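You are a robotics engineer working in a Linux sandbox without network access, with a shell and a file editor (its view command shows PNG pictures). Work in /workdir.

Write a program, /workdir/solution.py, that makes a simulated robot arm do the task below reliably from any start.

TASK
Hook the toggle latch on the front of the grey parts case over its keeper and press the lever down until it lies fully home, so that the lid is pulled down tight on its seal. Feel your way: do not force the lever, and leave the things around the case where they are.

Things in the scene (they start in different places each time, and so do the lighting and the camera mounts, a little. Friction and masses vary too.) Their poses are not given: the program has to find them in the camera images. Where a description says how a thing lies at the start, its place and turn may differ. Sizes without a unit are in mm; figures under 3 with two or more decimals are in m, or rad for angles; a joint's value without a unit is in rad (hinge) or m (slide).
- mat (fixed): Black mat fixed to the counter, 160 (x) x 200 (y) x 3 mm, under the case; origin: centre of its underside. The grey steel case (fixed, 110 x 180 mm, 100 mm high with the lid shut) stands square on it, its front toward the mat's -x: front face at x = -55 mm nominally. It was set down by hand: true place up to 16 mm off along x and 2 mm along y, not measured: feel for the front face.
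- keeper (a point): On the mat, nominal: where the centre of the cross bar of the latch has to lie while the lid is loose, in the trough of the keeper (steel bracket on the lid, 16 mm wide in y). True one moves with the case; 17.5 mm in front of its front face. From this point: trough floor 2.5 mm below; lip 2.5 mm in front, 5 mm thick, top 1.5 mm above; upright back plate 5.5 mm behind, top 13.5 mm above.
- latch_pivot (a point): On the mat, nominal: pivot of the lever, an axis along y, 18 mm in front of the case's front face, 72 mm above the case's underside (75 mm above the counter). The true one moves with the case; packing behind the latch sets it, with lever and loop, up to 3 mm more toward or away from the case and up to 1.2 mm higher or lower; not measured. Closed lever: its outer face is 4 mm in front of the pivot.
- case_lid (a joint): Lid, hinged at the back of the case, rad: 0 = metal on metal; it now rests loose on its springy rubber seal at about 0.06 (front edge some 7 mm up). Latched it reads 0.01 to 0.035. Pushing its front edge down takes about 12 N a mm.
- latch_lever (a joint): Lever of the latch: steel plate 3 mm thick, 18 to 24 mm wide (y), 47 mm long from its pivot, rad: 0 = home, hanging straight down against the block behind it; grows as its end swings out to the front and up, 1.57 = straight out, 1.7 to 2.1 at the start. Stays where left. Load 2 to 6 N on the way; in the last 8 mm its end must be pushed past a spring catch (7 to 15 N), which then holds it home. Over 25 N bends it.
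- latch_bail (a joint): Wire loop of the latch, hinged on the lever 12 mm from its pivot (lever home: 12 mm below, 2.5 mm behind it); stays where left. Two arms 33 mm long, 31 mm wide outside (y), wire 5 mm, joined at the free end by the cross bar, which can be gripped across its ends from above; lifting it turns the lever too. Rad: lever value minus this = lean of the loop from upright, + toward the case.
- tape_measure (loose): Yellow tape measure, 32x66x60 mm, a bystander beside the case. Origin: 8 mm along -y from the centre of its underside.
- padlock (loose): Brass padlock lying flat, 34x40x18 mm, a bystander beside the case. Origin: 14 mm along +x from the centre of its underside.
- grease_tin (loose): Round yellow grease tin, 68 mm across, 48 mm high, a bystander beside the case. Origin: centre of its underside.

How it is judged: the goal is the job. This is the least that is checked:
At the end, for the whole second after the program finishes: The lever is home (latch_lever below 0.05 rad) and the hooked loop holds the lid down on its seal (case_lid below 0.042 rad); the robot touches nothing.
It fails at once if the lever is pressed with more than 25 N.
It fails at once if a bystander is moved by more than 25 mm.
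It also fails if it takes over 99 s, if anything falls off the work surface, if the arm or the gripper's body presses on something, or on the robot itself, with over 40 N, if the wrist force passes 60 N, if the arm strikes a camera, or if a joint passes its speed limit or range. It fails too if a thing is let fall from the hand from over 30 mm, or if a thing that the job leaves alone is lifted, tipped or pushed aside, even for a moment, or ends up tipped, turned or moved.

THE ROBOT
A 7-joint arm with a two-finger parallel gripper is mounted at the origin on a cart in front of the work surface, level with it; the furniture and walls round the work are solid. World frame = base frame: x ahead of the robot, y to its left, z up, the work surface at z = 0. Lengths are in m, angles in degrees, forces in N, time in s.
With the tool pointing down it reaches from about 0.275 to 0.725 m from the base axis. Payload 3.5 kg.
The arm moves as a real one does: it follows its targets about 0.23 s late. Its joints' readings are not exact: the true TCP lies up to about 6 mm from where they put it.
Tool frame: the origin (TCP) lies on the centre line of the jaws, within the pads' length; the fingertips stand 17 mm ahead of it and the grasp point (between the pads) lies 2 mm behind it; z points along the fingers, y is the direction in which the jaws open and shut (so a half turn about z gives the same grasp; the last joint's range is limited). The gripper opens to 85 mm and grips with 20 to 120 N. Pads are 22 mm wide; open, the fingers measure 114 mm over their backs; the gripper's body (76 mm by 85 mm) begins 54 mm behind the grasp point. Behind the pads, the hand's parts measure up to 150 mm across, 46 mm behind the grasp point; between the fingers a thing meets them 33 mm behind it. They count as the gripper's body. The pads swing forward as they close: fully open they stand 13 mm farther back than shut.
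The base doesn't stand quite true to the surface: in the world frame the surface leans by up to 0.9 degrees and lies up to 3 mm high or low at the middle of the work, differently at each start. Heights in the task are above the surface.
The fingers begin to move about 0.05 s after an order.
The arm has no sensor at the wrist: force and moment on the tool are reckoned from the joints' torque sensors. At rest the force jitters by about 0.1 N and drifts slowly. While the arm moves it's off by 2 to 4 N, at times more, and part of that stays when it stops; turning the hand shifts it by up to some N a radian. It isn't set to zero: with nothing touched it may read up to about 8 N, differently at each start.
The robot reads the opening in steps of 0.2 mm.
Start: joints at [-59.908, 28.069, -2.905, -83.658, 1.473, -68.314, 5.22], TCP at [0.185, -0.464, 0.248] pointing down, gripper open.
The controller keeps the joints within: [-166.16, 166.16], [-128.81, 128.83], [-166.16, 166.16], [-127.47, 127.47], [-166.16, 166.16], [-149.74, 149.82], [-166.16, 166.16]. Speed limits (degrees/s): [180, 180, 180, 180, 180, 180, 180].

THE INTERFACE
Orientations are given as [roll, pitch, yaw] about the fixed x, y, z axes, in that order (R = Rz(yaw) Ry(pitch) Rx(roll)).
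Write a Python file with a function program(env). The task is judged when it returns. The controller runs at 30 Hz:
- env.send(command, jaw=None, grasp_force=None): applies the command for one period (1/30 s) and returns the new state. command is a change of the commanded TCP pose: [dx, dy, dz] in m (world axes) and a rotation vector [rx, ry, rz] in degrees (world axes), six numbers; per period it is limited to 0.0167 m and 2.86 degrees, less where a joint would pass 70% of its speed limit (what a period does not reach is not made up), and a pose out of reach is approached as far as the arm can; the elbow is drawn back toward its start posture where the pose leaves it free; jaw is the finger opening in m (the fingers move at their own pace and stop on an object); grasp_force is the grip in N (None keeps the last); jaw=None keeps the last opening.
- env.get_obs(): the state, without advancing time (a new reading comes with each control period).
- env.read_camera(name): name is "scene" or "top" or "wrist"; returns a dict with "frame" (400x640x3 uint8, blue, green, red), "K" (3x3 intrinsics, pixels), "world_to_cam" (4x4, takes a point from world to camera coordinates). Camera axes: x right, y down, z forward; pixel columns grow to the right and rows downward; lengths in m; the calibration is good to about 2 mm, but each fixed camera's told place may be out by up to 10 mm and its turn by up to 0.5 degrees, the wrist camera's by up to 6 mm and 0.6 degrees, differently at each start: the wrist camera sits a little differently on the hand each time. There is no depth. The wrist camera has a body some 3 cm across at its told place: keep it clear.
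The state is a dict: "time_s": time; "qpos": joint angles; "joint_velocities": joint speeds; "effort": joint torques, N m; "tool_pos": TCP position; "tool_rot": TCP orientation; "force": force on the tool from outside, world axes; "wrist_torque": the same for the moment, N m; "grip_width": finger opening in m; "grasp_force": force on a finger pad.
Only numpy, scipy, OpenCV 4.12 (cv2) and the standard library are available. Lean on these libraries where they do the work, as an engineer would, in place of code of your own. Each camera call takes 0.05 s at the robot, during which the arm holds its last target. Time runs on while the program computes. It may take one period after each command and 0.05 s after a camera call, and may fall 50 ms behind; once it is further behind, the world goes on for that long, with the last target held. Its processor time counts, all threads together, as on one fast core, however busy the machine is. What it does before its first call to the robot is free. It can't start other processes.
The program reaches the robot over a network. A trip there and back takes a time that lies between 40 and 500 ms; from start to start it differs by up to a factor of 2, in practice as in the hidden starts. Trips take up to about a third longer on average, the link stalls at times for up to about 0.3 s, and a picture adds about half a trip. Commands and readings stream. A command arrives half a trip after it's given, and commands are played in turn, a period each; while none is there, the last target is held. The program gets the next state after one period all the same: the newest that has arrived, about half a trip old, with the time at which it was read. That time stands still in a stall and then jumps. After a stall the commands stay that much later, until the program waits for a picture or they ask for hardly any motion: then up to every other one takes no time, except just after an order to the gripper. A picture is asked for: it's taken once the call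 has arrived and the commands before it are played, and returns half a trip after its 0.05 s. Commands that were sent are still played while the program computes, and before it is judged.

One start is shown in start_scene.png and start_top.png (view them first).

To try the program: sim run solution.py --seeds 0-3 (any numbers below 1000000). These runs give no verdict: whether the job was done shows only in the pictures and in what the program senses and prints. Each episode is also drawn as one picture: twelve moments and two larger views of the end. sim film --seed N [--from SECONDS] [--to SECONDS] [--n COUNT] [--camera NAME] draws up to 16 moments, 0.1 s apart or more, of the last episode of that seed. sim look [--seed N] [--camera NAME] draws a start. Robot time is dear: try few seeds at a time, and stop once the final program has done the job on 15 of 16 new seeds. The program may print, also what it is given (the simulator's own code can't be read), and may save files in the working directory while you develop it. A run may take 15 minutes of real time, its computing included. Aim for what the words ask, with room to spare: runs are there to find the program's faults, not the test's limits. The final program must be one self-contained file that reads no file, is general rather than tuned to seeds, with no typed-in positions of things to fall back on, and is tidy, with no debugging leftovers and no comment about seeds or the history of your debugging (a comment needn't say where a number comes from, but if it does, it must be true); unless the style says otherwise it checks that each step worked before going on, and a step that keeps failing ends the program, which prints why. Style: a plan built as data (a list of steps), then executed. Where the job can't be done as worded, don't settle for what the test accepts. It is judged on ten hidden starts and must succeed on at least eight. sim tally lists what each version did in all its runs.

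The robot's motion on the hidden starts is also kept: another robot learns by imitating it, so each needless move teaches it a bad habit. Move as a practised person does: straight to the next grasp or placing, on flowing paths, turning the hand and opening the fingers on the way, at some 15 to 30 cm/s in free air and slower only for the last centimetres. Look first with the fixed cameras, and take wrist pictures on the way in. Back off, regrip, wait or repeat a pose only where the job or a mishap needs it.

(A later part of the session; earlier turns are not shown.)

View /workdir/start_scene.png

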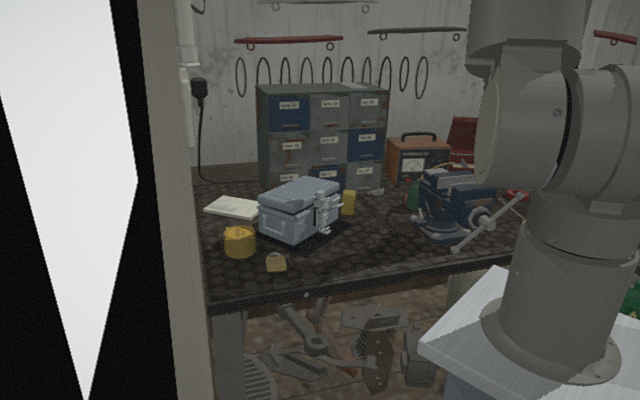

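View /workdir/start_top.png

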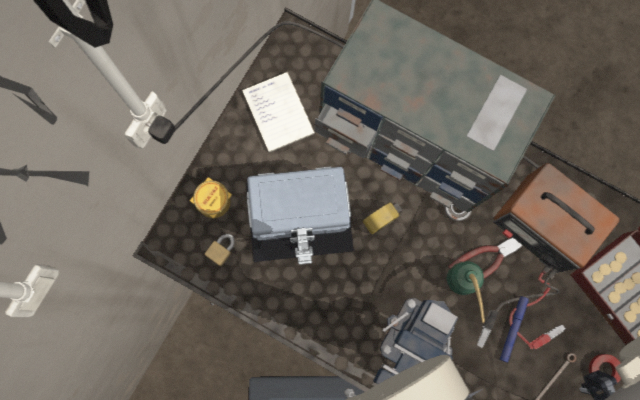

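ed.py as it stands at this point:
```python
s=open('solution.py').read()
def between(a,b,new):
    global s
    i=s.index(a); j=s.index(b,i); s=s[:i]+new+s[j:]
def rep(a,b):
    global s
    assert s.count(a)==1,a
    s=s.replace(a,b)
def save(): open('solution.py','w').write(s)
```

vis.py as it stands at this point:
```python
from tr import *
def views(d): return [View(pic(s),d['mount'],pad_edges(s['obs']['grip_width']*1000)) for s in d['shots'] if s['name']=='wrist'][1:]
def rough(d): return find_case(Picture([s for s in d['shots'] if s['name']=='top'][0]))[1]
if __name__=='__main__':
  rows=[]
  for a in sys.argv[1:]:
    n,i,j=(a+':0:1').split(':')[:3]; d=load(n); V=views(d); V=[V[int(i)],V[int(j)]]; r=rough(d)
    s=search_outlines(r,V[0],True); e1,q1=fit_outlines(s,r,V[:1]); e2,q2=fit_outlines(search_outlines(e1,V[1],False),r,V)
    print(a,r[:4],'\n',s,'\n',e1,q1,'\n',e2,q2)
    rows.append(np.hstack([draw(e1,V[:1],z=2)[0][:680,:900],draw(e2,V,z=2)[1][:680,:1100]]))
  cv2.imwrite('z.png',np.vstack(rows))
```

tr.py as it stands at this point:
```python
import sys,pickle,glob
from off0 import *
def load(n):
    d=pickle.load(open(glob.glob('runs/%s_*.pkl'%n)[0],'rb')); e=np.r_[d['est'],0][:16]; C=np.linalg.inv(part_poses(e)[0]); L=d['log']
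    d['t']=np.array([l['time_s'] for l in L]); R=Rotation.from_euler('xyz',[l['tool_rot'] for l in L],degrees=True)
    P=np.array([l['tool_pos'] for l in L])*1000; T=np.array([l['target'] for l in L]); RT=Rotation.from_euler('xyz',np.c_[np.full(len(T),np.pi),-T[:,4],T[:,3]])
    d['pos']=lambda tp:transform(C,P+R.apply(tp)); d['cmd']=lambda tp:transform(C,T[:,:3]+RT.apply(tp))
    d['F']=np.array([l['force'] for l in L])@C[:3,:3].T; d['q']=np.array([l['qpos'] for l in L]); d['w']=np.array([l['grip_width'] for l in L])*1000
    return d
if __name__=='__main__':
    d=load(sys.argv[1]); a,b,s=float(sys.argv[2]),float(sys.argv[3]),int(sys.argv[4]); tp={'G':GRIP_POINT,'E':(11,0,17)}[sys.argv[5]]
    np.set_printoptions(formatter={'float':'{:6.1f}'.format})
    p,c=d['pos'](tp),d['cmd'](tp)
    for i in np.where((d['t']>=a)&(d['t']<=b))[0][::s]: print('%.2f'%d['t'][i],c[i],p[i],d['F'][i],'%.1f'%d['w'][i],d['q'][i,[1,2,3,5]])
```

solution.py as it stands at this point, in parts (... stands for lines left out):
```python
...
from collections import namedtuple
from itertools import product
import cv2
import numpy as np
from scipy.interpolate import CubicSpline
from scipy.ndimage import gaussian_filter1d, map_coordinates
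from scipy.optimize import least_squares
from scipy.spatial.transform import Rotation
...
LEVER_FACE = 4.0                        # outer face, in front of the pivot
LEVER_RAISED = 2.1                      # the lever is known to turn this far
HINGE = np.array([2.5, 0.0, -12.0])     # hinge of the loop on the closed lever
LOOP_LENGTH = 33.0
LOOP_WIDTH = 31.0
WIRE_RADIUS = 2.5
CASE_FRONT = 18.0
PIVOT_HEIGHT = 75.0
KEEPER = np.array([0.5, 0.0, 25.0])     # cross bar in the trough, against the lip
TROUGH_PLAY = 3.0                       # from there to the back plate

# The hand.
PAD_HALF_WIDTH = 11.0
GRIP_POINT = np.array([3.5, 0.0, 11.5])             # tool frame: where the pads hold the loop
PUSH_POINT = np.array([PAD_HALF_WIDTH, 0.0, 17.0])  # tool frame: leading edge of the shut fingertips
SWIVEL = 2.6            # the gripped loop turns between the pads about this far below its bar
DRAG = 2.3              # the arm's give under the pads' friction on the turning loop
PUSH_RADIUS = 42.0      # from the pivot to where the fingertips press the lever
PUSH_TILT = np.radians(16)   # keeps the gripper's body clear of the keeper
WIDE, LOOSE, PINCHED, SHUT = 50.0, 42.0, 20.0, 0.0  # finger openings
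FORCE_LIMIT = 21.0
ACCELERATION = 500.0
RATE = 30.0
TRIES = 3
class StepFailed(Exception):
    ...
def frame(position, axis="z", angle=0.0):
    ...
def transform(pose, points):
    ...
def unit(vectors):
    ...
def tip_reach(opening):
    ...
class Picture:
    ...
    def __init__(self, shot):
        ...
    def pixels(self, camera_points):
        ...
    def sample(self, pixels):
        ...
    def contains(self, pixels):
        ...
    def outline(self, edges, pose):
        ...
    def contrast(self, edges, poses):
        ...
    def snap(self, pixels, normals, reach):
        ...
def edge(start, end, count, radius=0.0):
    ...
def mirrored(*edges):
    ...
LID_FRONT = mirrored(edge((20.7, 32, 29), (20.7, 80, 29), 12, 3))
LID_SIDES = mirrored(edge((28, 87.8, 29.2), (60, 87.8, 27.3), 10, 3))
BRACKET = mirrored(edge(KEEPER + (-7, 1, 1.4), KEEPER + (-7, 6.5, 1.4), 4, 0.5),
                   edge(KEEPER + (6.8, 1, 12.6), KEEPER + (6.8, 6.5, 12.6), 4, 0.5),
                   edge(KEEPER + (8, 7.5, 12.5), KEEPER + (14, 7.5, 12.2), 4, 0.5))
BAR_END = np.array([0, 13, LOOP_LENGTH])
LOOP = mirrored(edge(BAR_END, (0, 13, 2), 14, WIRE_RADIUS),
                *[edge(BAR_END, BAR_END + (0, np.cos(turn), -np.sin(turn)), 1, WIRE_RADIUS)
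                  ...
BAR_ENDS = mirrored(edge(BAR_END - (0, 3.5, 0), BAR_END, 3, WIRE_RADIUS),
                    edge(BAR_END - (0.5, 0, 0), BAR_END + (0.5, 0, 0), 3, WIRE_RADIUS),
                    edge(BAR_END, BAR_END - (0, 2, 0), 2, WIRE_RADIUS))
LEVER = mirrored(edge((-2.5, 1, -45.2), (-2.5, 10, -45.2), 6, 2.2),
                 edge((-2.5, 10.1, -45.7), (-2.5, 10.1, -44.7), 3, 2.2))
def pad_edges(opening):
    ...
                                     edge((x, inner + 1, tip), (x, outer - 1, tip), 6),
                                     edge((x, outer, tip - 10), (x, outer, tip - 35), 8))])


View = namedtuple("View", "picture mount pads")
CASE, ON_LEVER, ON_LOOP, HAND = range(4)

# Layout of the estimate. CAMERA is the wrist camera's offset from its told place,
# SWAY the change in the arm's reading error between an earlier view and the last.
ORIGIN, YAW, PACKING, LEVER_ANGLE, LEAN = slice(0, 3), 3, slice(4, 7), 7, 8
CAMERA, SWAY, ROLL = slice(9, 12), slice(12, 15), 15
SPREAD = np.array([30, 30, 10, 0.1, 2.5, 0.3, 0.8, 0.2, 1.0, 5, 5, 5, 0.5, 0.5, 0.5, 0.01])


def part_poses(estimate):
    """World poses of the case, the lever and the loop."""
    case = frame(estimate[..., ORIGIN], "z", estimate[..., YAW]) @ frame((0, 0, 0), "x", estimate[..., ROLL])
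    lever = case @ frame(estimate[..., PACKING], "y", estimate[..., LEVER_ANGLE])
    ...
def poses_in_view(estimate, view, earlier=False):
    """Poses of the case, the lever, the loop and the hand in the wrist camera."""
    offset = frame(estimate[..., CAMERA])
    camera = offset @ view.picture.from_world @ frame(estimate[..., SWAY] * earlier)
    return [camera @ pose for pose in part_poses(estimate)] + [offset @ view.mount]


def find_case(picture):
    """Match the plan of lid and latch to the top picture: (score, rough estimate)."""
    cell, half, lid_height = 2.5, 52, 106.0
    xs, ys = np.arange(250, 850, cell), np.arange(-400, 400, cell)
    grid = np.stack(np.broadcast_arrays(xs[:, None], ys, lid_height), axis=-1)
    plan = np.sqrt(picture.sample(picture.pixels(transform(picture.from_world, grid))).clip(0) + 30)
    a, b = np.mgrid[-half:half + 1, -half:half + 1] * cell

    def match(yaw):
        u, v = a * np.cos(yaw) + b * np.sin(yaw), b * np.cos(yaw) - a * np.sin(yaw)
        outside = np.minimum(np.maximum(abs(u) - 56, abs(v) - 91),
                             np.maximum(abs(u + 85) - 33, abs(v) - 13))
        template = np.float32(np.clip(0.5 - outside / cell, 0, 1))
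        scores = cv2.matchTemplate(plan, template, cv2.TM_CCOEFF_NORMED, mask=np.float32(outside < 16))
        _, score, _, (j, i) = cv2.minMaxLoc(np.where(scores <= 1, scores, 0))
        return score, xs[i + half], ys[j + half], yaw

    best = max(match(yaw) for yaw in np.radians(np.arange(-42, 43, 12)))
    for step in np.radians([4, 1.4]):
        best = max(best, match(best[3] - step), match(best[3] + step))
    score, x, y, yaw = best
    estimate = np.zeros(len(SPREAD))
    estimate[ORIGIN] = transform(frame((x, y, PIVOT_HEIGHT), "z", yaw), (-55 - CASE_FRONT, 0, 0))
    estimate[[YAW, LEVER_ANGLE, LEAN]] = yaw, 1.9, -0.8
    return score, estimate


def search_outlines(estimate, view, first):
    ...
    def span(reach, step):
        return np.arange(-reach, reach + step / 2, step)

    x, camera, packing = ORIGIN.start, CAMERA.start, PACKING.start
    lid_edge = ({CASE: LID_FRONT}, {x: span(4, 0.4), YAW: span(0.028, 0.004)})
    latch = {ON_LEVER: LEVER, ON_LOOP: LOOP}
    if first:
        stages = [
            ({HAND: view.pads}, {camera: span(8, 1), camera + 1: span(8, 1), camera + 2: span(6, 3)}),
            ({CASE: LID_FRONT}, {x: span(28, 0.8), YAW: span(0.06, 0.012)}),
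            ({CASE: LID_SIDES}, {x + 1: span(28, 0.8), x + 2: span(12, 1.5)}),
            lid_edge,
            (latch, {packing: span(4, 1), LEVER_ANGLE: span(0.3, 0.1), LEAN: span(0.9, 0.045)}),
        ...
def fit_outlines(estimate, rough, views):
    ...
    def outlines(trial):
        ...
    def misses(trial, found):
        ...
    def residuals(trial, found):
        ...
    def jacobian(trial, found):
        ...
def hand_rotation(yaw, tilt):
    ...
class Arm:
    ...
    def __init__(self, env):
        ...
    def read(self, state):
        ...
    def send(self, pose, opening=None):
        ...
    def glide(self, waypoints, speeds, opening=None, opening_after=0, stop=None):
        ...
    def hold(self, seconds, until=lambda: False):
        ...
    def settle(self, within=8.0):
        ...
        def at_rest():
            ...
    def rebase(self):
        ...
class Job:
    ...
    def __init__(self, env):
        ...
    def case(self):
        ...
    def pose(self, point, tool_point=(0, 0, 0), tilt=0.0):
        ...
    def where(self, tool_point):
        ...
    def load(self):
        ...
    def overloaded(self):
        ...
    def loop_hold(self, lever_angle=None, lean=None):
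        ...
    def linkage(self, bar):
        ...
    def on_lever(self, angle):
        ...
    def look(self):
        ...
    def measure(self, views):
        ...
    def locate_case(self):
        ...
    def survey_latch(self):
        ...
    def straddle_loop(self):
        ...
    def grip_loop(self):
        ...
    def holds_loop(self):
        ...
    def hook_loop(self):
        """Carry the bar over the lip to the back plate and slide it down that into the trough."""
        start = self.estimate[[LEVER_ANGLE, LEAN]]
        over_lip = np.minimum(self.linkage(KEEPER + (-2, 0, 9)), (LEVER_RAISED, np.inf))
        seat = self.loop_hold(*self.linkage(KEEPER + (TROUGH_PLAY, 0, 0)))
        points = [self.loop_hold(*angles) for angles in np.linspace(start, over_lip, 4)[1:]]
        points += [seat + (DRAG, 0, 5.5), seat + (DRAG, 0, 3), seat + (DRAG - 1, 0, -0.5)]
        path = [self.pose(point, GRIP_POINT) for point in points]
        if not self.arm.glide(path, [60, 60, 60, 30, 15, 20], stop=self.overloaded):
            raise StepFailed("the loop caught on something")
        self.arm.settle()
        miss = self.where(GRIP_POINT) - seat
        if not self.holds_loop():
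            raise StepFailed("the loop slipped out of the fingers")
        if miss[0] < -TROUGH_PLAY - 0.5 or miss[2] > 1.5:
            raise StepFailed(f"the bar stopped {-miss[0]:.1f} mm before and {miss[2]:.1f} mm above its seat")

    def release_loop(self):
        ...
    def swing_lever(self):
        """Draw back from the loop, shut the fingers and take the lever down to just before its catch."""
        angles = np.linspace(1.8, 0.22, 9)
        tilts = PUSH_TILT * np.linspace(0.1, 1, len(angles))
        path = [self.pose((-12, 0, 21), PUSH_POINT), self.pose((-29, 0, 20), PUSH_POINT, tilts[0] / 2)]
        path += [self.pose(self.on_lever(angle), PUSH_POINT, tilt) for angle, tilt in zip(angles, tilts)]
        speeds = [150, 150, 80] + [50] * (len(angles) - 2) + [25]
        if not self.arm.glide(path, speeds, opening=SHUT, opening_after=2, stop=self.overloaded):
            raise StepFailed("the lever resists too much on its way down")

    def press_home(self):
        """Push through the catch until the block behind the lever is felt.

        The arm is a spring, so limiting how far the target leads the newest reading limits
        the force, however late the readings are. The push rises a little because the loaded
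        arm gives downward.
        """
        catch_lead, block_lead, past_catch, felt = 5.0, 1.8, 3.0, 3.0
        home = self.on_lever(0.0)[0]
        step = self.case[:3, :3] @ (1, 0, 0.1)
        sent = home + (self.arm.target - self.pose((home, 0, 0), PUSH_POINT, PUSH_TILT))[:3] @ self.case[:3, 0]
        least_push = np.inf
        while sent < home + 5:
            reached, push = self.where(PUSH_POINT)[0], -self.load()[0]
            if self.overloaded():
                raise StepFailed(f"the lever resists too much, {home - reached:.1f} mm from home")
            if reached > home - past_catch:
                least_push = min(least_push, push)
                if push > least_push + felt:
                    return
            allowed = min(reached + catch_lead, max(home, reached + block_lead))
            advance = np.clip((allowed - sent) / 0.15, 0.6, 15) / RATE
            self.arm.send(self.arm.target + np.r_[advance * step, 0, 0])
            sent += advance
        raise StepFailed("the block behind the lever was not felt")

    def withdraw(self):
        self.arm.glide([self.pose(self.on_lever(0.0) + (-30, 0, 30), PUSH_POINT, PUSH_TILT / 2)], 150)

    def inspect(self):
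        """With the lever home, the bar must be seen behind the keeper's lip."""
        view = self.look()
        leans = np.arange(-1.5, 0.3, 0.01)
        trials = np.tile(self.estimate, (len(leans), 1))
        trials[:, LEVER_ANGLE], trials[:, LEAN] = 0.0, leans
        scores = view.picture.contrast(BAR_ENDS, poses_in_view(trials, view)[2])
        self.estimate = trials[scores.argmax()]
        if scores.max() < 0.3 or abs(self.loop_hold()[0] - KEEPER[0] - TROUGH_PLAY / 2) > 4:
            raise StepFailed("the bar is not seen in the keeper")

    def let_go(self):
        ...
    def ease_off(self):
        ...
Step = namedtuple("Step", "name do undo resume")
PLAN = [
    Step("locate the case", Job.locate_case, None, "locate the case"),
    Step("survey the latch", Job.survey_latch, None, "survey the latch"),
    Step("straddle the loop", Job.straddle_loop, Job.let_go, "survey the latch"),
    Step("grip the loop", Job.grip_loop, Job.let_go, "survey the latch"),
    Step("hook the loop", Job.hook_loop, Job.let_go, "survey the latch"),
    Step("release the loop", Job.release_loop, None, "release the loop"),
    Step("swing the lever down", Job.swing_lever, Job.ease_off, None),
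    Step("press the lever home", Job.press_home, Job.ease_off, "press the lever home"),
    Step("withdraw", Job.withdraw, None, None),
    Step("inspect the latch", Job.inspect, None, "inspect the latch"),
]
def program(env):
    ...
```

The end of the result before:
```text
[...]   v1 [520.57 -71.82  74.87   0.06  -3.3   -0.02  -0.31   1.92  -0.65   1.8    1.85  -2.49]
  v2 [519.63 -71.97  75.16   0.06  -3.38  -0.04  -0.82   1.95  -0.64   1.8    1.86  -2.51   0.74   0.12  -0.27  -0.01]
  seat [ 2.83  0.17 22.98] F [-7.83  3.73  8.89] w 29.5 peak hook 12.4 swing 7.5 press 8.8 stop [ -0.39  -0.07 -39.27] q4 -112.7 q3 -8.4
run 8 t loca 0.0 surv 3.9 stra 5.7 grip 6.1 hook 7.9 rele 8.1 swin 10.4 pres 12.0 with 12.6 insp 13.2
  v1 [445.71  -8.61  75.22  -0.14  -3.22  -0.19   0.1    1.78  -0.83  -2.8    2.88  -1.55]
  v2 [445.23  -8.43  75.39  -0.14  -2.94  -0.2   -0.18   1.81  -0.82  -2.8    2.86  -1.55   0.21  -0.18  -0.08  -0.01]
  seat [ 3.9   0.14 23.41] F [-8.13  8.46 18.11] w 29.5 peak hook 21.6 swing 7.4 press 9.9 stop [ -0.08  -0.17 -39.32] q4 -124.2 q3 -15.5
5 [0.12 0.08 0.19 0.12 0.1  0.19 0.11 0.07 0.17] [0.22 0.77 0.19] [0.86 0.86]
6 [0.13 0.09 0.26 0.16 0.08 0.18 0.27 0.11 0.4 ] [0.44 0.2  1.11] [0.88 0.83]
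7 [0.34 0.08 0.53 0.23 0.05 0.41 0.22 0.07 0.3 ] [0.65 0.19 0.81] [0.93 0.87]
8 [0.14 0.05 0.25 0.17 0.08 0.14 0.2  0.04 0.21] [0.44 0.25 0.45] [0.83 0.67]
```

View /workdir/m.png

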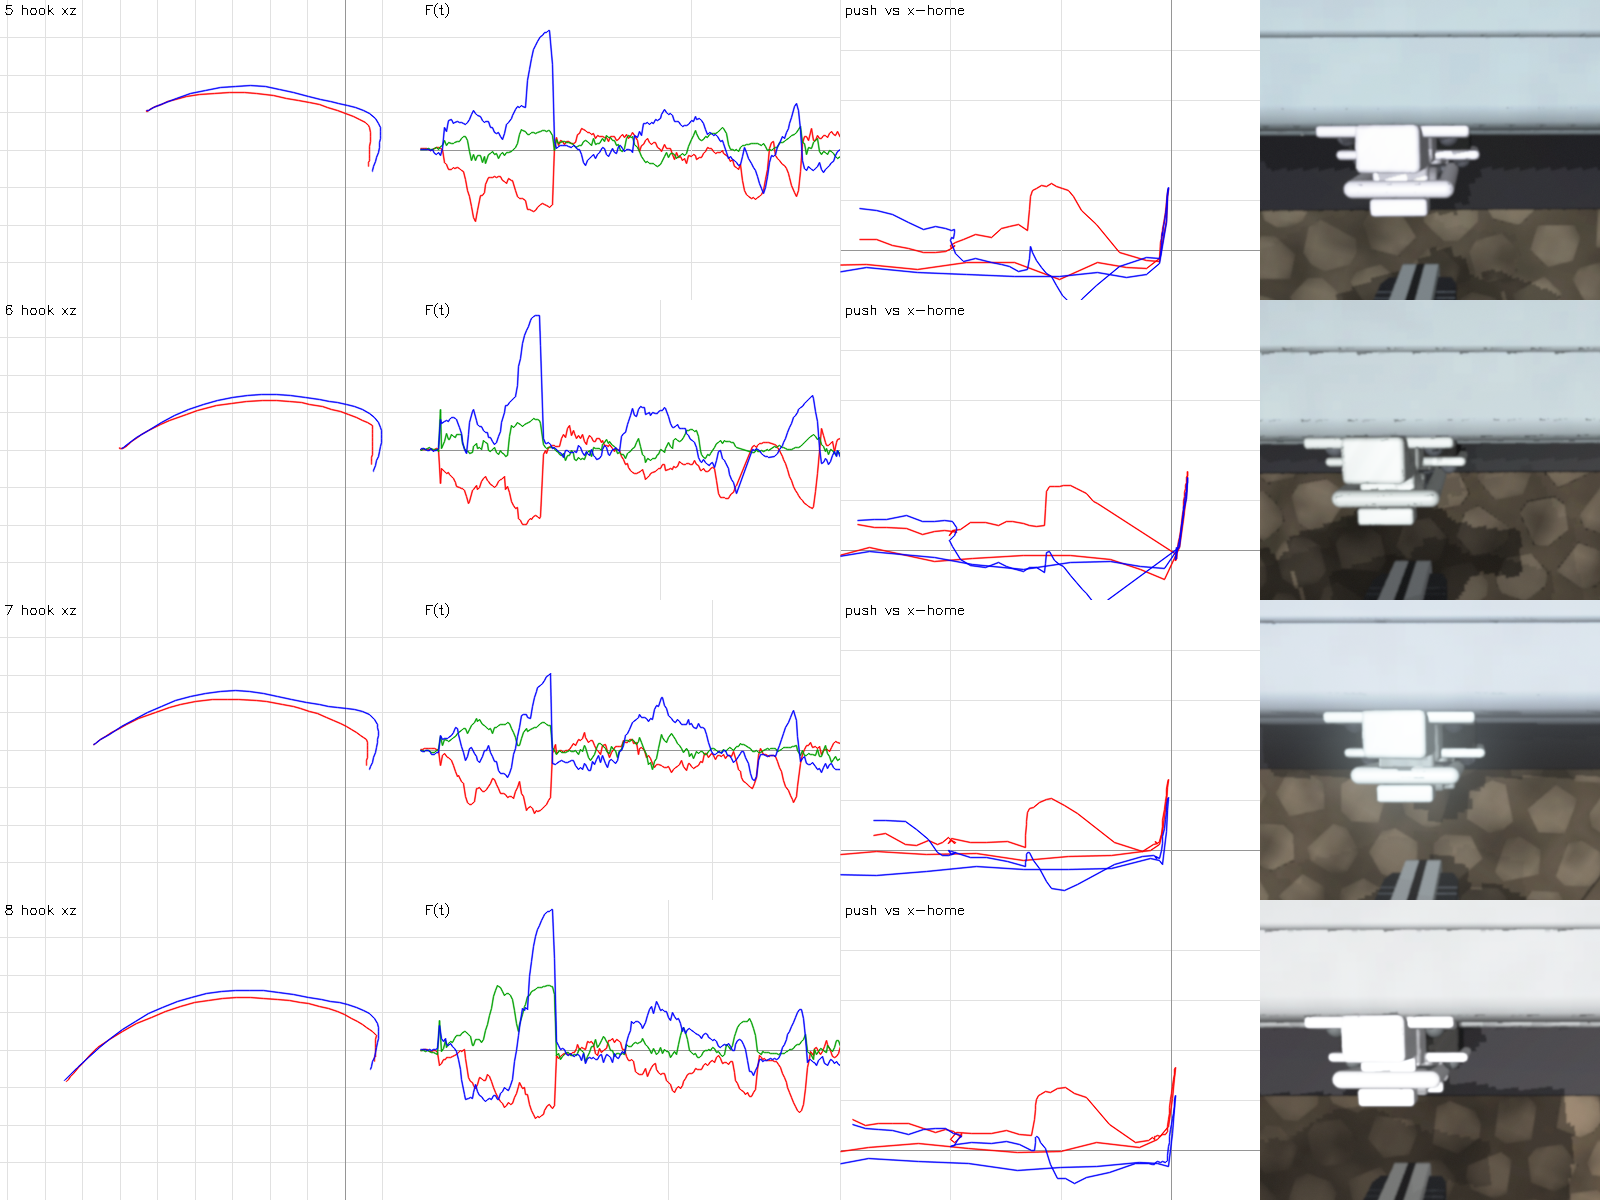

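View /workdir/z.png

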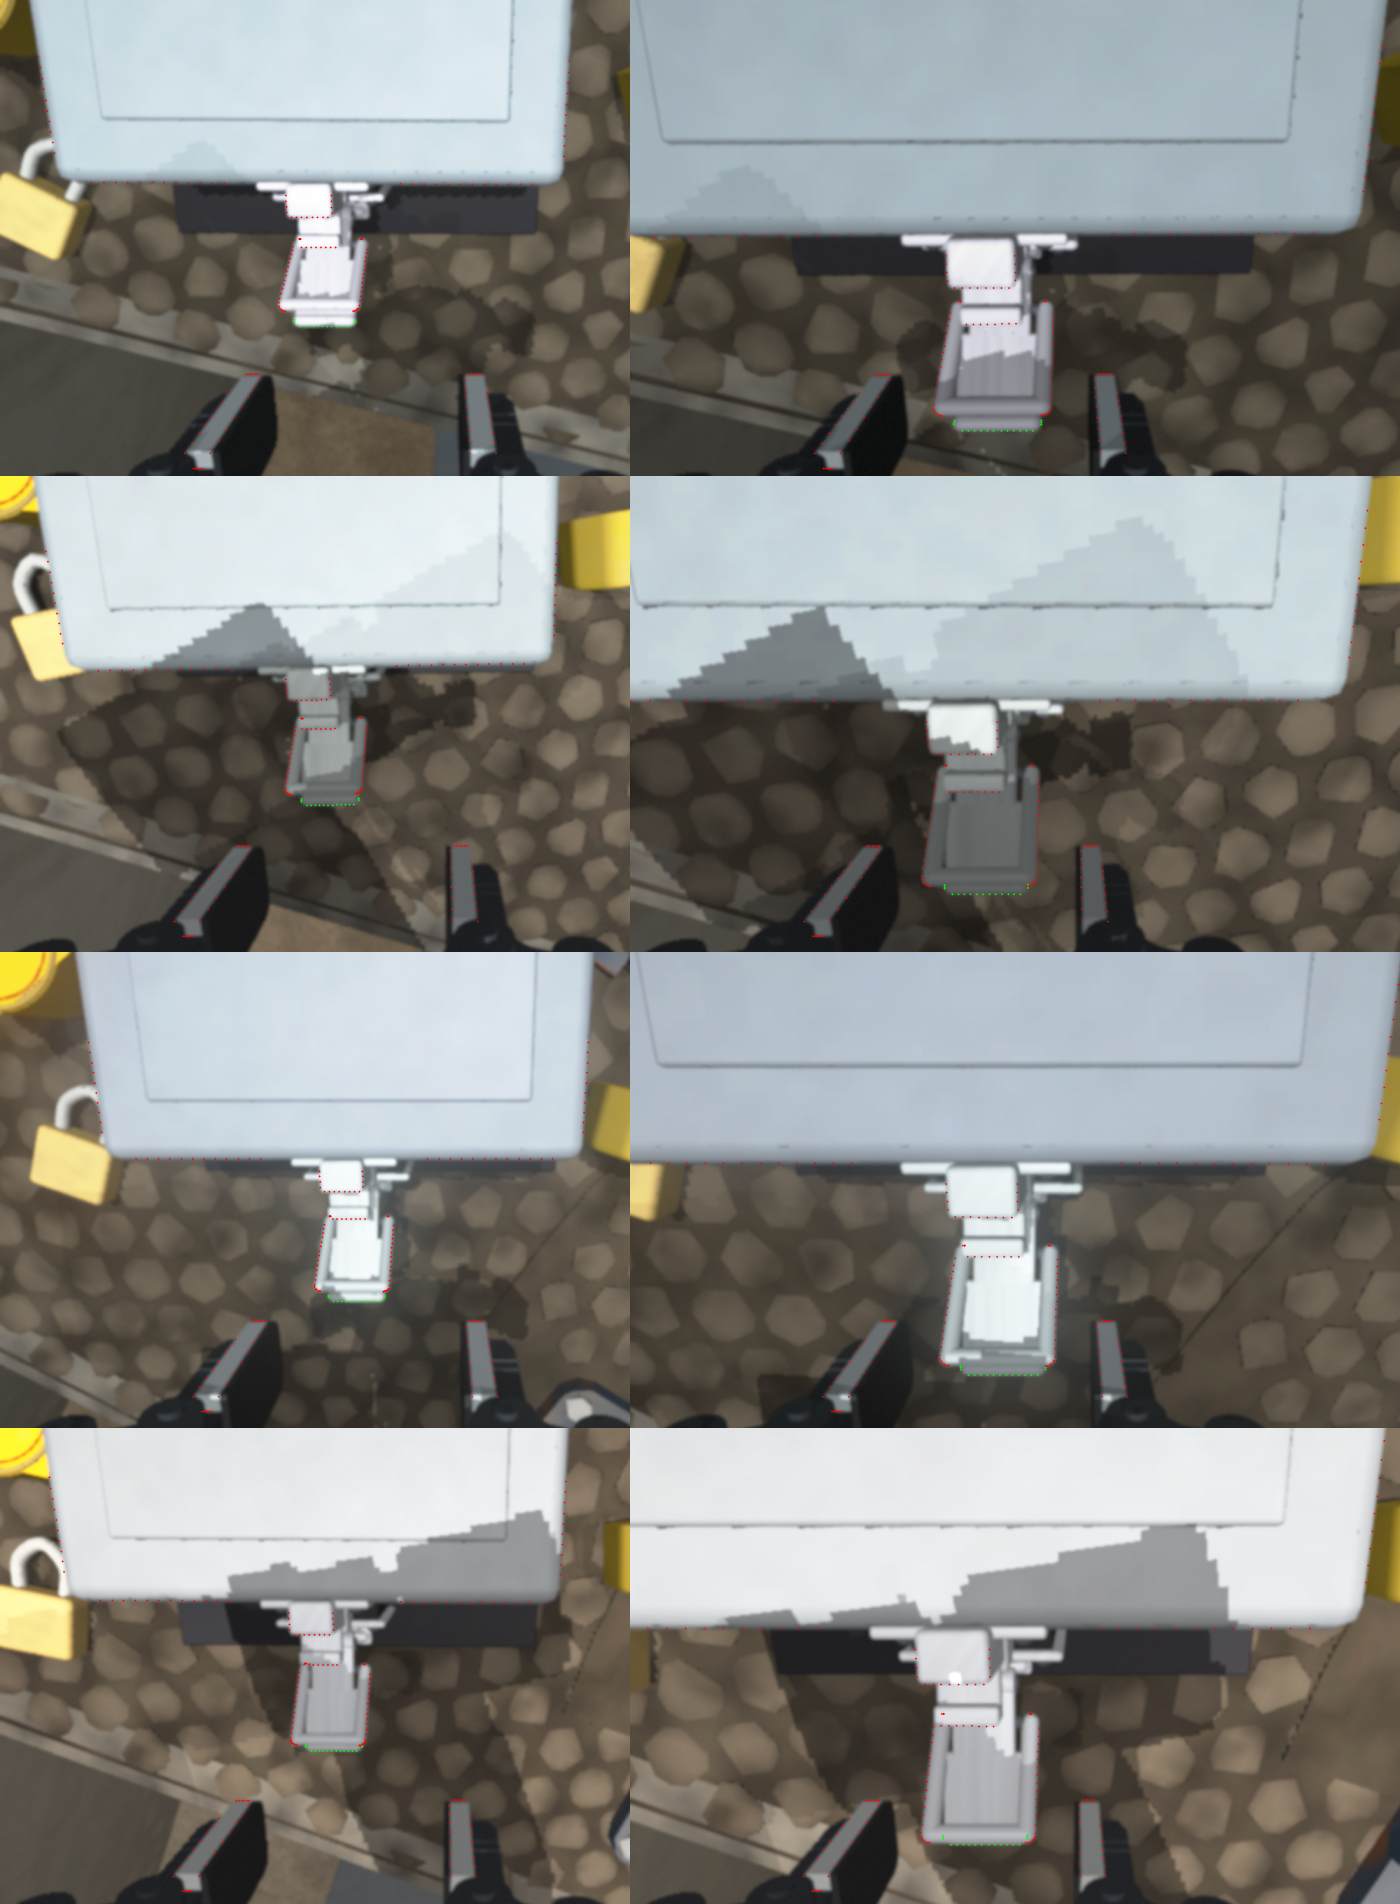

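```bash
cd /workdir; python3 - <<'E'
from tr import *
for n in (5,6,7,8):
    d=load(n); M={m['name'].split()[0]:m for m in d['marks']}; C=part_poses(d['est'])[0]; F=d['F']-M['straddle']['f0']@C[:3,:3]; g=d['pos'](GRIP_POINT); s=slice(M['hook']['i1']-26,M['hook']['i1'],2)
    print(n,'z',g[s,2].round(1),'\n  x',g[s,0].round(1),'\n  Fz',F[s,2].round(1))
E
python3 - <<'E'
from ed import *
rep('''CAMERA, SWAY, ROLL = slice(9, 12), slice(12, 15), 15
SPREAD = np.array([30, 30, 10, 0.1, 2.5, 0.3, 0.8, 0.2, 1.0, 5, 5, 5, 0.5, 0.5, 0.5, 0.01])''','''CAMERA, SWAY, ROLL, SPIN = slice(9, 12), slice(12, 15), 15, 16
SPREAD = np.array([30, 30, 10, 0.1, 2.5, 0.3, 0.8, 0.2, 1.0, 5, 5, 5, 0.5, 0.5, 0.5, 0.01, 0.01])''')
rep('''# Layout of the estimate. CAMERA is the wrist camera's offset from its told place,
# SWAY the change in the arm's reading error between an earlier view and the last.''','''# Layout of the estimate, and how far each entry may be from the rough one. CAMERA and SPIN are
# the wrist camera's offset from its told pose, SWAY the change in the arm's reading error
# between an earlier view and the last.''')
rep('offset = frame(estimate[..., CAMERA])','offset = frame(estimate[..., CAMERA], "z", estimate[..., SPIN])')
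rep('yaw, 1.9, -0.8','yaw, 1.9, -0.55'); rep('LEAN: span(0.9, 0.045)','LEAN: span(1.0, 0.05)')
rep('SWIVEL = 2.6 ','SWIVEL = 1.7 ')
rep("DRAG = 2.3              # the arm's give under the pads' friction on the turning loop","DRAG, SAG = 2.0, 1.3    # the arm's give, back and down, under the pads' friction on the turning loop")
rep('[3.5, 0.0, 11.5]','[3.0, 0.0, 10.8]')
between('        over_lip = ','        path = [self.pose(point, GRIP','''        over_lip = np.minimum(self.linkage(KEEPER + (-2, 0, 9.5)), (LEVER_RAISED, np.inf))
        seat = self.loop_hold(*self.linkage(KEEPER + (TROUGH_PLAY, 0, 1)))
        points = [self.loop_hold(*(start + share * (over_lip - start))) + (0, 0, share * SAG)
                  for share in (1 / 3, 2 / 3, 1)]
        points += [seat + (DRAG - 0.4, 0, 5.5), seat + (DRAG, 0, 3), seat + (DRAG - 1.2, 0, -0.3)]
''')
rep('5.0, 1.8, 3.0, 3.0','5.0, 2.0, 3.0, 3.0')
rep('''on its way down")
''','''on its way down")
        if self.arm.opening > SHUT + 2:
            raise StepFailed("something is caught between the fingers")
''')
between('    def withdraw','    def inspect','''    def withdraw(self):
        home = self.on_lever(0.0)
        self.arm.glide([self.pose(home + (-30, 0, 30), PUSH_POINT, PUSH_TILT / 2)], 150)
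        if not self.arm.hold(2.0, until=lambda: self.where(PUSH_POINT)[0] < home[0] - 8):
            raise StepFailed("the fingers did not come clear of the lever")

''')
save()
E
sed -i "s/np.r_\[d\['est'\],0\]\[:16\]/np.r_[d['est'],0,0][:17]/" tr.py
cat > p_side.py <<'E'

def _side(j):
    j.arm.glide([j.pose((-45,-10,30),PUSH_POINT,0.1),j.pose((-85,-45,40),PUSH_POINT,0.25)],120); j.arm.hold(0.6); j.look()
_P.append(Step("side",_side,None,None))
E
cat solution.py p_dev.py p_side.py > dev_side.py; sim run dev_side.py --seeds 7-10 | grep -v drawn; export OMP_NUM_THREADS=1; python3 rep.py 9 10 11 12
```

View /workdir/m.png

```text
5 z [31.9 31.3 30.7 29.9 29.  28.3 27.3 26.1 25.  23.9 23.4 23.  22.8] 
  x [-7.8 -4.7 -2.4  0.1  2.   3.1  3.4  3.3  3.3  3.2  3.2  3.1  3.1] 
  Fz [ 3.   2.4  2.3  1.4  3.4  4.3  5.4  5.7  5.8  9.3 12.2 13.9 15.1]
6 z [31.5 31.1 30.5 29.7 28.9 28.2 27.2 26.1 24.9 24.  23.5 23.2 23.1] 
  x [-7.4 -4.7 -1.8  0.5  2.4  3.7  3.6  3.6  3.6  3.6  3.6  3.5  3.5] 
  Fz [ 2.3  1.7  1.2  1.   2.5  5.   6.   6.5  7.1 11.1 14.2 15.9 17.2]
7 z [31.5 30.8 30.2 29.3 28.5 27.7 27.  26.3 25.6 24.6 23.7 23.3 23. ] 
  x [-10.4  -6.9  -4.7  -2.4  -0.6   0.9   2.    2.8   3.    3.    2.9   2.9   2.8] 
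  Fz [-0.3 -1.6 -2.7 -3.2 -3.7 -2.3  0.2  2.9  4.7  4.4  5.8  7.8  8.6]
8 z [31.6 31.2 30.5 29.7 28.8 28.  27.4 26.4 25.3 24.5 24.  23.7 23.5] 
  x [-7.4 -4.9 -2.2 -0.   1.6  2.8  3.7  4.1  4.1  4.   4.   3.9  3.9] 
  Fz [-6.6 -5.9 -5.  -5.4 -3.9 -0.   3.   5.2  5.5 11.9 15.1 16.5 17.9]
seed 7: ran (17.15 s, 0.4 s of it while the program computed)
  peaks (forces smoothed over 0.04 s; joint_speed as a share of its limit): {'wrist_N': 17.06, 'joint_speed': 0.21}
  printed:
    Latched: the lever was felt to reach its block and the bar is seen in the keeper.
    log 11_1740
seed 8: ran (16.75 s, 0.4 s of it while the program computed)
  peaks (forces smoothed over 0.04 s; joint_speed as a share of its limit): {'wrist_N': 15.34, 'joint_speed': 0.22}
  printed:
    Latched: the lever was felt to reach its block and the bar is seen in the keeper.
    log 12_1742
seed 9: ran (15.84 s, 0.38 s of it while the program computed)
  peaks (forces smoothed over 0.04 s; joint_speed as a share of its limit): {'wrist_N': 11.58, 'joint_speed': 0.19}
  printed:
    Latched: the lever was felt to reach its block and the bar is seen in the keeper.
    log 10_1744
seed 10: ran (15.61 s, 0.38 s of it while the program computed)
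  peaks (forces smoothed over 0.04 s; joint_speed as a share of its limit): {'wrist_N': 13.43, 'joint_speed': 0.21}
  printed:
    Latched: the lever was felt to reach its block and the bar is seen in the keeper.
    log 9_1741
4 run
run 9 t loca 0.0 surv 3.6 stra 5.3 grip 5.6 hook 7.2 rele 7.4 swin 9.7 pres 11.0 with 11.6 insp 12.1 side 14.3
  v1 [475.28 -34.44  77.43   0.01  -2.82  -0.02   0.41   2.01  -0.5   -4.51   3.9    2.67]
  v2 [474.91 -34.64  76.94   0.01  -2.94  -0.2    0.47   2.03  -0.49  -4.51   3.9    2.66   0.27   0.3    0.27   0.01  -0.  ]
  seat [ 3.21  0.02 24.76] F [-5.22  4.71 11.63] w 29.5 peak hook 13.6 swing 7.1 press 10.7 stop [ -0.29  -0.27 -39.23] q4 -122.9 q3 -14.7
run 10 t loca 0.0 surv 3.5 stra 5.3 grip 5.7 hook 7.3 rele 7.5 swin 9.8 pres 11.2 with 11.8 insp 12.3 side 14.5
  v1 [520.57 -71.8   74.88   0.06  -3.29  -0.02  -0.31   1.92  -0.65   1.81   1.86  -2.48]
  v2 [519.63 -71.94  75.16   0.06  -3.37  -0.04  -0.83   1.95  -0.64   1.83   1.88  -2.51   0.73   0.12  -0.26  -0.01   0.  ]
  seat [ 2.45  0.15 24.63] F [-8.61  3.02  5.08] w 29.5 peak hook 11.3 swing 7.2 press 9.3 stop [ -0.39  -0.06 -39.26] q4 -114.5 q3 -10.1
run 11 t loca 0.0 surv 4.0 stra 5.7 grip 6.1 hook 7.7 rele 7.9 swin 10.2 pres 12.2 with 13.0 insp 13.5 side 15.8
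  v1 [501.82  74.68  77.52  -0.16   1.1   -0.11   0.05   1.9   -0.67  -2.45   2.07  -2.05]
  v2 [501.87  74.78  76.99  -0.17   1.27  -0.11  -0.01   1.89  -0.67  -2.47   2.05  -2.04  -0.25   0.01   0.28   0.01  -0.  ]
  seat [ 2.86  0.03 24.75] F [-11.37   4.81  13.01] w 29.5 peak hook 17.9 swing 6.8 press 11.7 stop [  0.37  -0.05 -39.3 ] q4 -120.6 q3 -22.1
run 12 t loca 0.0 surv 3.9 stra 5.7 grip 6.1 hook 7.9 rele 8.1 swin 10.4 pres 12.0 with 12.6 insp 13.2 side 15.4
  v1 [445.77  -8.15  75.29  -0.13  -3.21  -0.19   0.09   1.78  -0.83  -2.58   3.2   -1.52]
  v2 [445.41  -8.08  75.37  -0.13  -2.94  -0.2   -0.15   1.79  -0.82  -2.56   3.2   -1.54   0.1   -0.04   0.01  -0.     0.01]
  seat [ 3.1  -0.13 24.84] F [-9.47  6.45 11.57] w 29.5 peak hook 16.3 swing 7.6 press 10.5 stop [ -0.2   -0.17 -39.33] q4 -126.6 q3 -25.9
```

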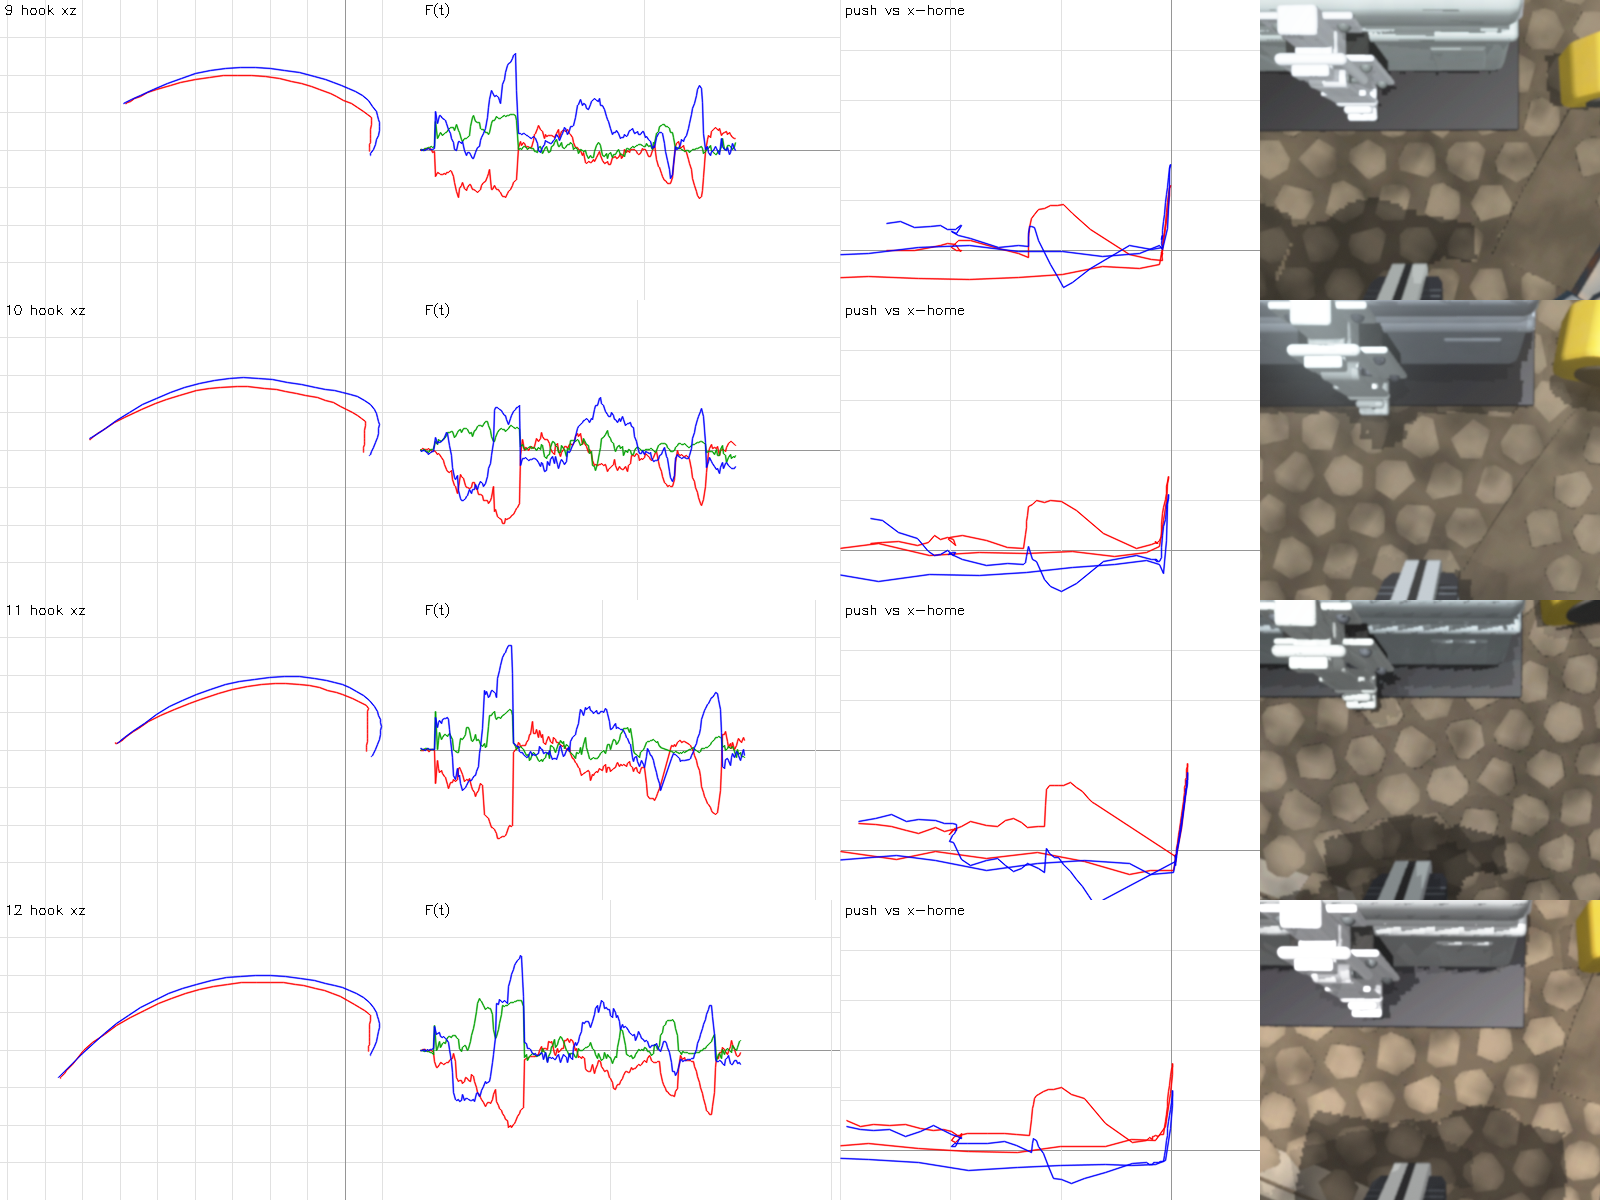

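```bash
cd /workdir; python3 - <<'E'
from ed import *
rep('DRAG, SAG = 2.0, 1.3','DRAG, SAG = 1.4, 1.3')
rep('[seat + (DRAG - 0.4, 0, 5.5), seat + (DRAG, 0, 3), seat + (DRAG - 1.2, 0, -0.3)]','[seat + (DRAG, 0, 5.5), seat + (DRAG, 0, 3), seat]')
rep('(TROUGH_PLAY, 0, 1)','(TROUGH_PLAY, 0, 1.1)')
save()
E
python3 - <<'E'
from vis import *
ims=[]
for n in (9,10,11,12):
    d=load(n); V=views(d); e=[m for m in d['marks'] if m['name'].startswith('str')][0]['est']
    B=BRACKET.copy(); B[:,:3]-=(128,0,5)
    def P(v,a,s): return poses_in_view(e,v)[0]@frame((128+s[0],s[1],5),'y',-a)
    best=max((sum(v.picture.contrast(B,P(v,a,(x,y))) for v in V[-2:]),a,x,y) for a in np.arange(-.01,.07,.003) for x in (-1,-.5,0,.5,1) for y in (-1,-.5,0,.5,1))
    v=V[-1]; A=np.arange(-.05,.3,.005); T=np.tile(e,(len(A),1)); T[:,LEVER_ANGLE]=A; T[:,:3]+=part_poses(e)[0][:3,:2]@best[2:]
    print(n,'lid ~ %.3f'%(0.06-best[1]),best[2:])
    z=6; f=cv2.resize((255*(v.picture.frame/255.)**1.5).astype(np.uint8),None,fx=z,fy=z,interpolation=cv2.INTER_CUBIC)
    for a,c in ((0,(0,200,0)),(.17,(0,0,255))):
        t=T[0].copy(); t[LEVER_ANGLE]=a
        for u in v.picture.outline(LEVER,poses_in_view(t,v)[1])[0]: cv2.circle(f,tuple(np.int32((u+.5)*z)),2,c,-1)
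    c=np.int32(u*z); ims.append(f[max(c[1]-480,0):,max(c[0]-600,0):][:600,:760])
cv2.imwrite('z.png',np.vstack([np.hstack(ims[:2]),np.hstack(ims[2:])]))
E
```

View /workdir/z.png

```text
9 lid ~ 0.046 (0, -1)
10 lid ~ 0.034 (0, -0.5)
11 lid ~ 0.031 (0.5, 0)
12 lid ~ 0.037 (0, -0.5)
```

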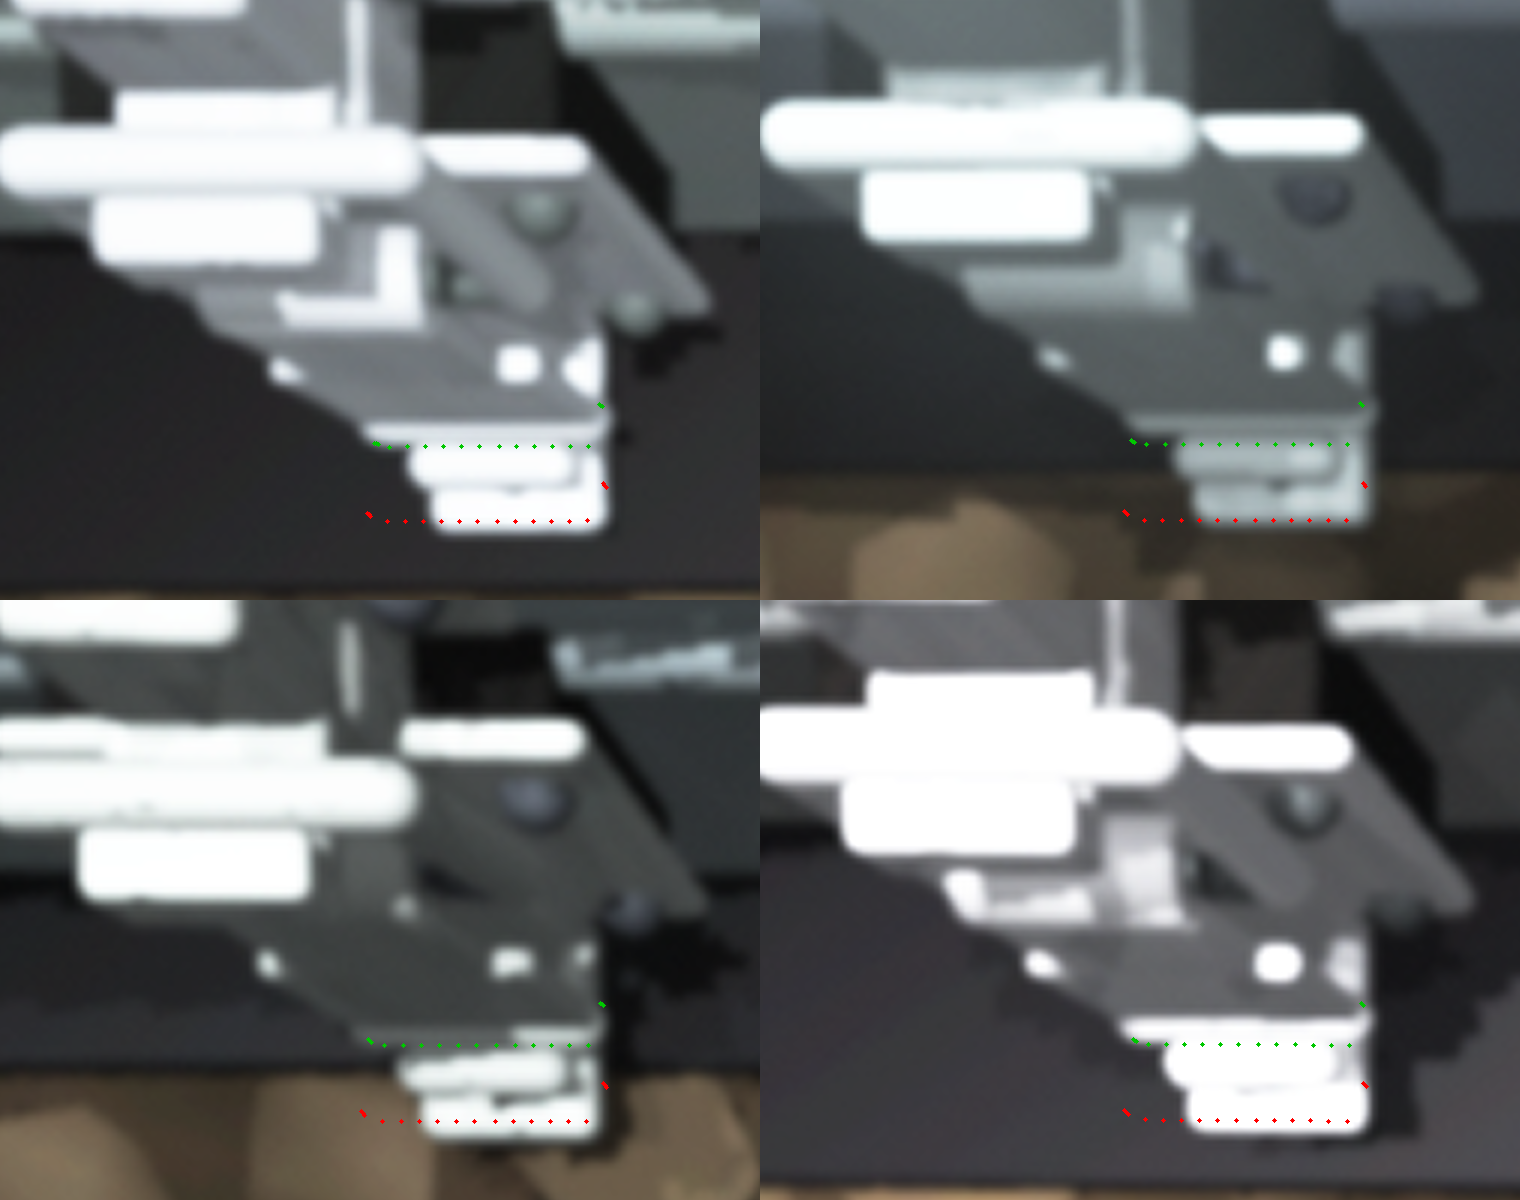

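```bash
cd /workdir; cat > lid.py <<'E'
from vis import *
for n in sys.argv[1:]:
    d=load(n); V=views(d); e=[m for m in d['marks'] if m['name'].startswith('str')][-1]['est']
    v=V[-2] if d['marks'][-1]['name']=='side' else V[-1]
    B=np.vstack([BRACKET,LID_SIDES]); B[:,:3]-=(128,0,5)
    def fit(v,a0):
        P=lambda p:poses_in_view(e,v)[0]@frame((128+p[1],p[2],5),'y',-p[0]); p=np.array([a0,0,0.])
        for reach in (7,5,3,2):
            t,w=v.picture.snap(*v.picture.outline(B,P(p)),reach)
            def res(p): u,nn=v.picture.outline(B,P(p)); return ((u-t)*nn).sum(1)*w
            p=least_squares(res,p,loss='soft_l1',f_scale=.5,x_scale=[.01,1,1]).x
        return p
    print(n,'lid %.3f'%(0.06-fit(v,.02)[0]),end='; ')
E
python3 lid.py 5 6 7 8 9 10 11 12; echo
cat > p_fault.py <<'E'

_done=set()
def _once(name,shift):
    i=[s.name for s in _P].index(name); st=_P[i]
    def do(j):
        if name not in _done:
            _done.add(name); shift(j)
        st.do(j)
    _P[i]=st._replace(do=do)
def _up(j): j.estimate[2]+=14
def _short(j): j.arm.target[:3]+=j.case[:3,0]*7
_once("grip the loop",_up)
_once("hook the loop",_short)
_over=Job.overloaded
def _o(j):
    if 'p' not in _done and j.arm.opening<2 and j.where(PUSH_POINT)[2]<-35 and j.where(PUSH_POINT)[0]>j.on_lever(0)[0]-9:
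        _done.add('p'); return True
    return _over(j)
Job.overloaded=_o
E
cat solution.py p_dev.py p_fault.py > dev_fault.py; sim run dev_fault.py --seeds 11; python3 rep.py 13
```

```text

seed 11: ran (27.99 s, 0.86 s of it while the program computed)
  peaks (forces smoothed over 0.04 s; joint_speed as a share of its limit): {'wrist_N': 24.78, 'joint_speed': 0.2}
  printed:
    Could not grip the loop: the fingers closed to 19.9 mm, not on the loop.
    Could not hook the loop: the bar stopped 6.0 mm before and 2.4 mm above its seat.
    Could not press the lever home: the lever resists too much, 8.8 mm from home.
    Latched: the lever was felt to reach its block and the bar is seen in the keeper.
    log 13_1864
seed 11 drawn, picture: /workdir/pics/film_17_11.png
1 run
run 13 t loca 0.0 surv 3.4 stra 5.1 grip 7.6 surv 9.8 stra 11.7 grip 12.1 hook 13.6 surv 16.0 stra 17.7 grip 18.1 hook 19.4 rele 19.5 swin 21.8 pres 22.4 pres 25.5 with 26.1 insp 26.6
  v1 [432.95 -59.68  72.1   -0.02   2.17  -0.05  -0.11   1.57   0.2    1.11   5.51   2.75]
  v2 [432.82 -59.31  71.92  -0.02   2.34  -0.14  -0.05   1.56   0.2    1.12   5.52   2.75  -0.01  -0.35   0.19  -0.01   0.  ]
  seat [ 3.36  0.24 25.32] F [-5.89  7.19  4.76] w 29.5 peak hook 13.0 swing 9.0 press 11.1 stop [ -0.28   0.55 -37.15] q4 -125.5 q3 -15.0
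Traceback (most recent call last):
  File "/workdir/lid.py", line 13, in <module>
    print(n,'lid %.3f'%(0.06-fit(v,.02)[0]),end='; ')
                             ~~~^^^^^^^
  File "/workdir/lid.py", line 9, in fit
    t,w=v.picture.snap(*v.picture.outline(B,P(p)),reach)
                                            ~^^^
  File "/workdir/lid.py", line 7, in <lambda>
    P=lambda p:poses_in_view(e,v)[0]@frame((128+p[1],p[2],5),'y',-p[0]); p=np.array([a0,0,0.])
               ~~~~~~~~~~~~~^^^^^
  File "/workdir/solution.py", line 182, in poses_in_view
    offset = frame(estimate[..., CAMERA], "z", estimate[..., SPIN])
                                               ~~~~~~~~^^^^^^^^^^^
IndexError: index 16 is out of bounds for axis 0 with size 16
```

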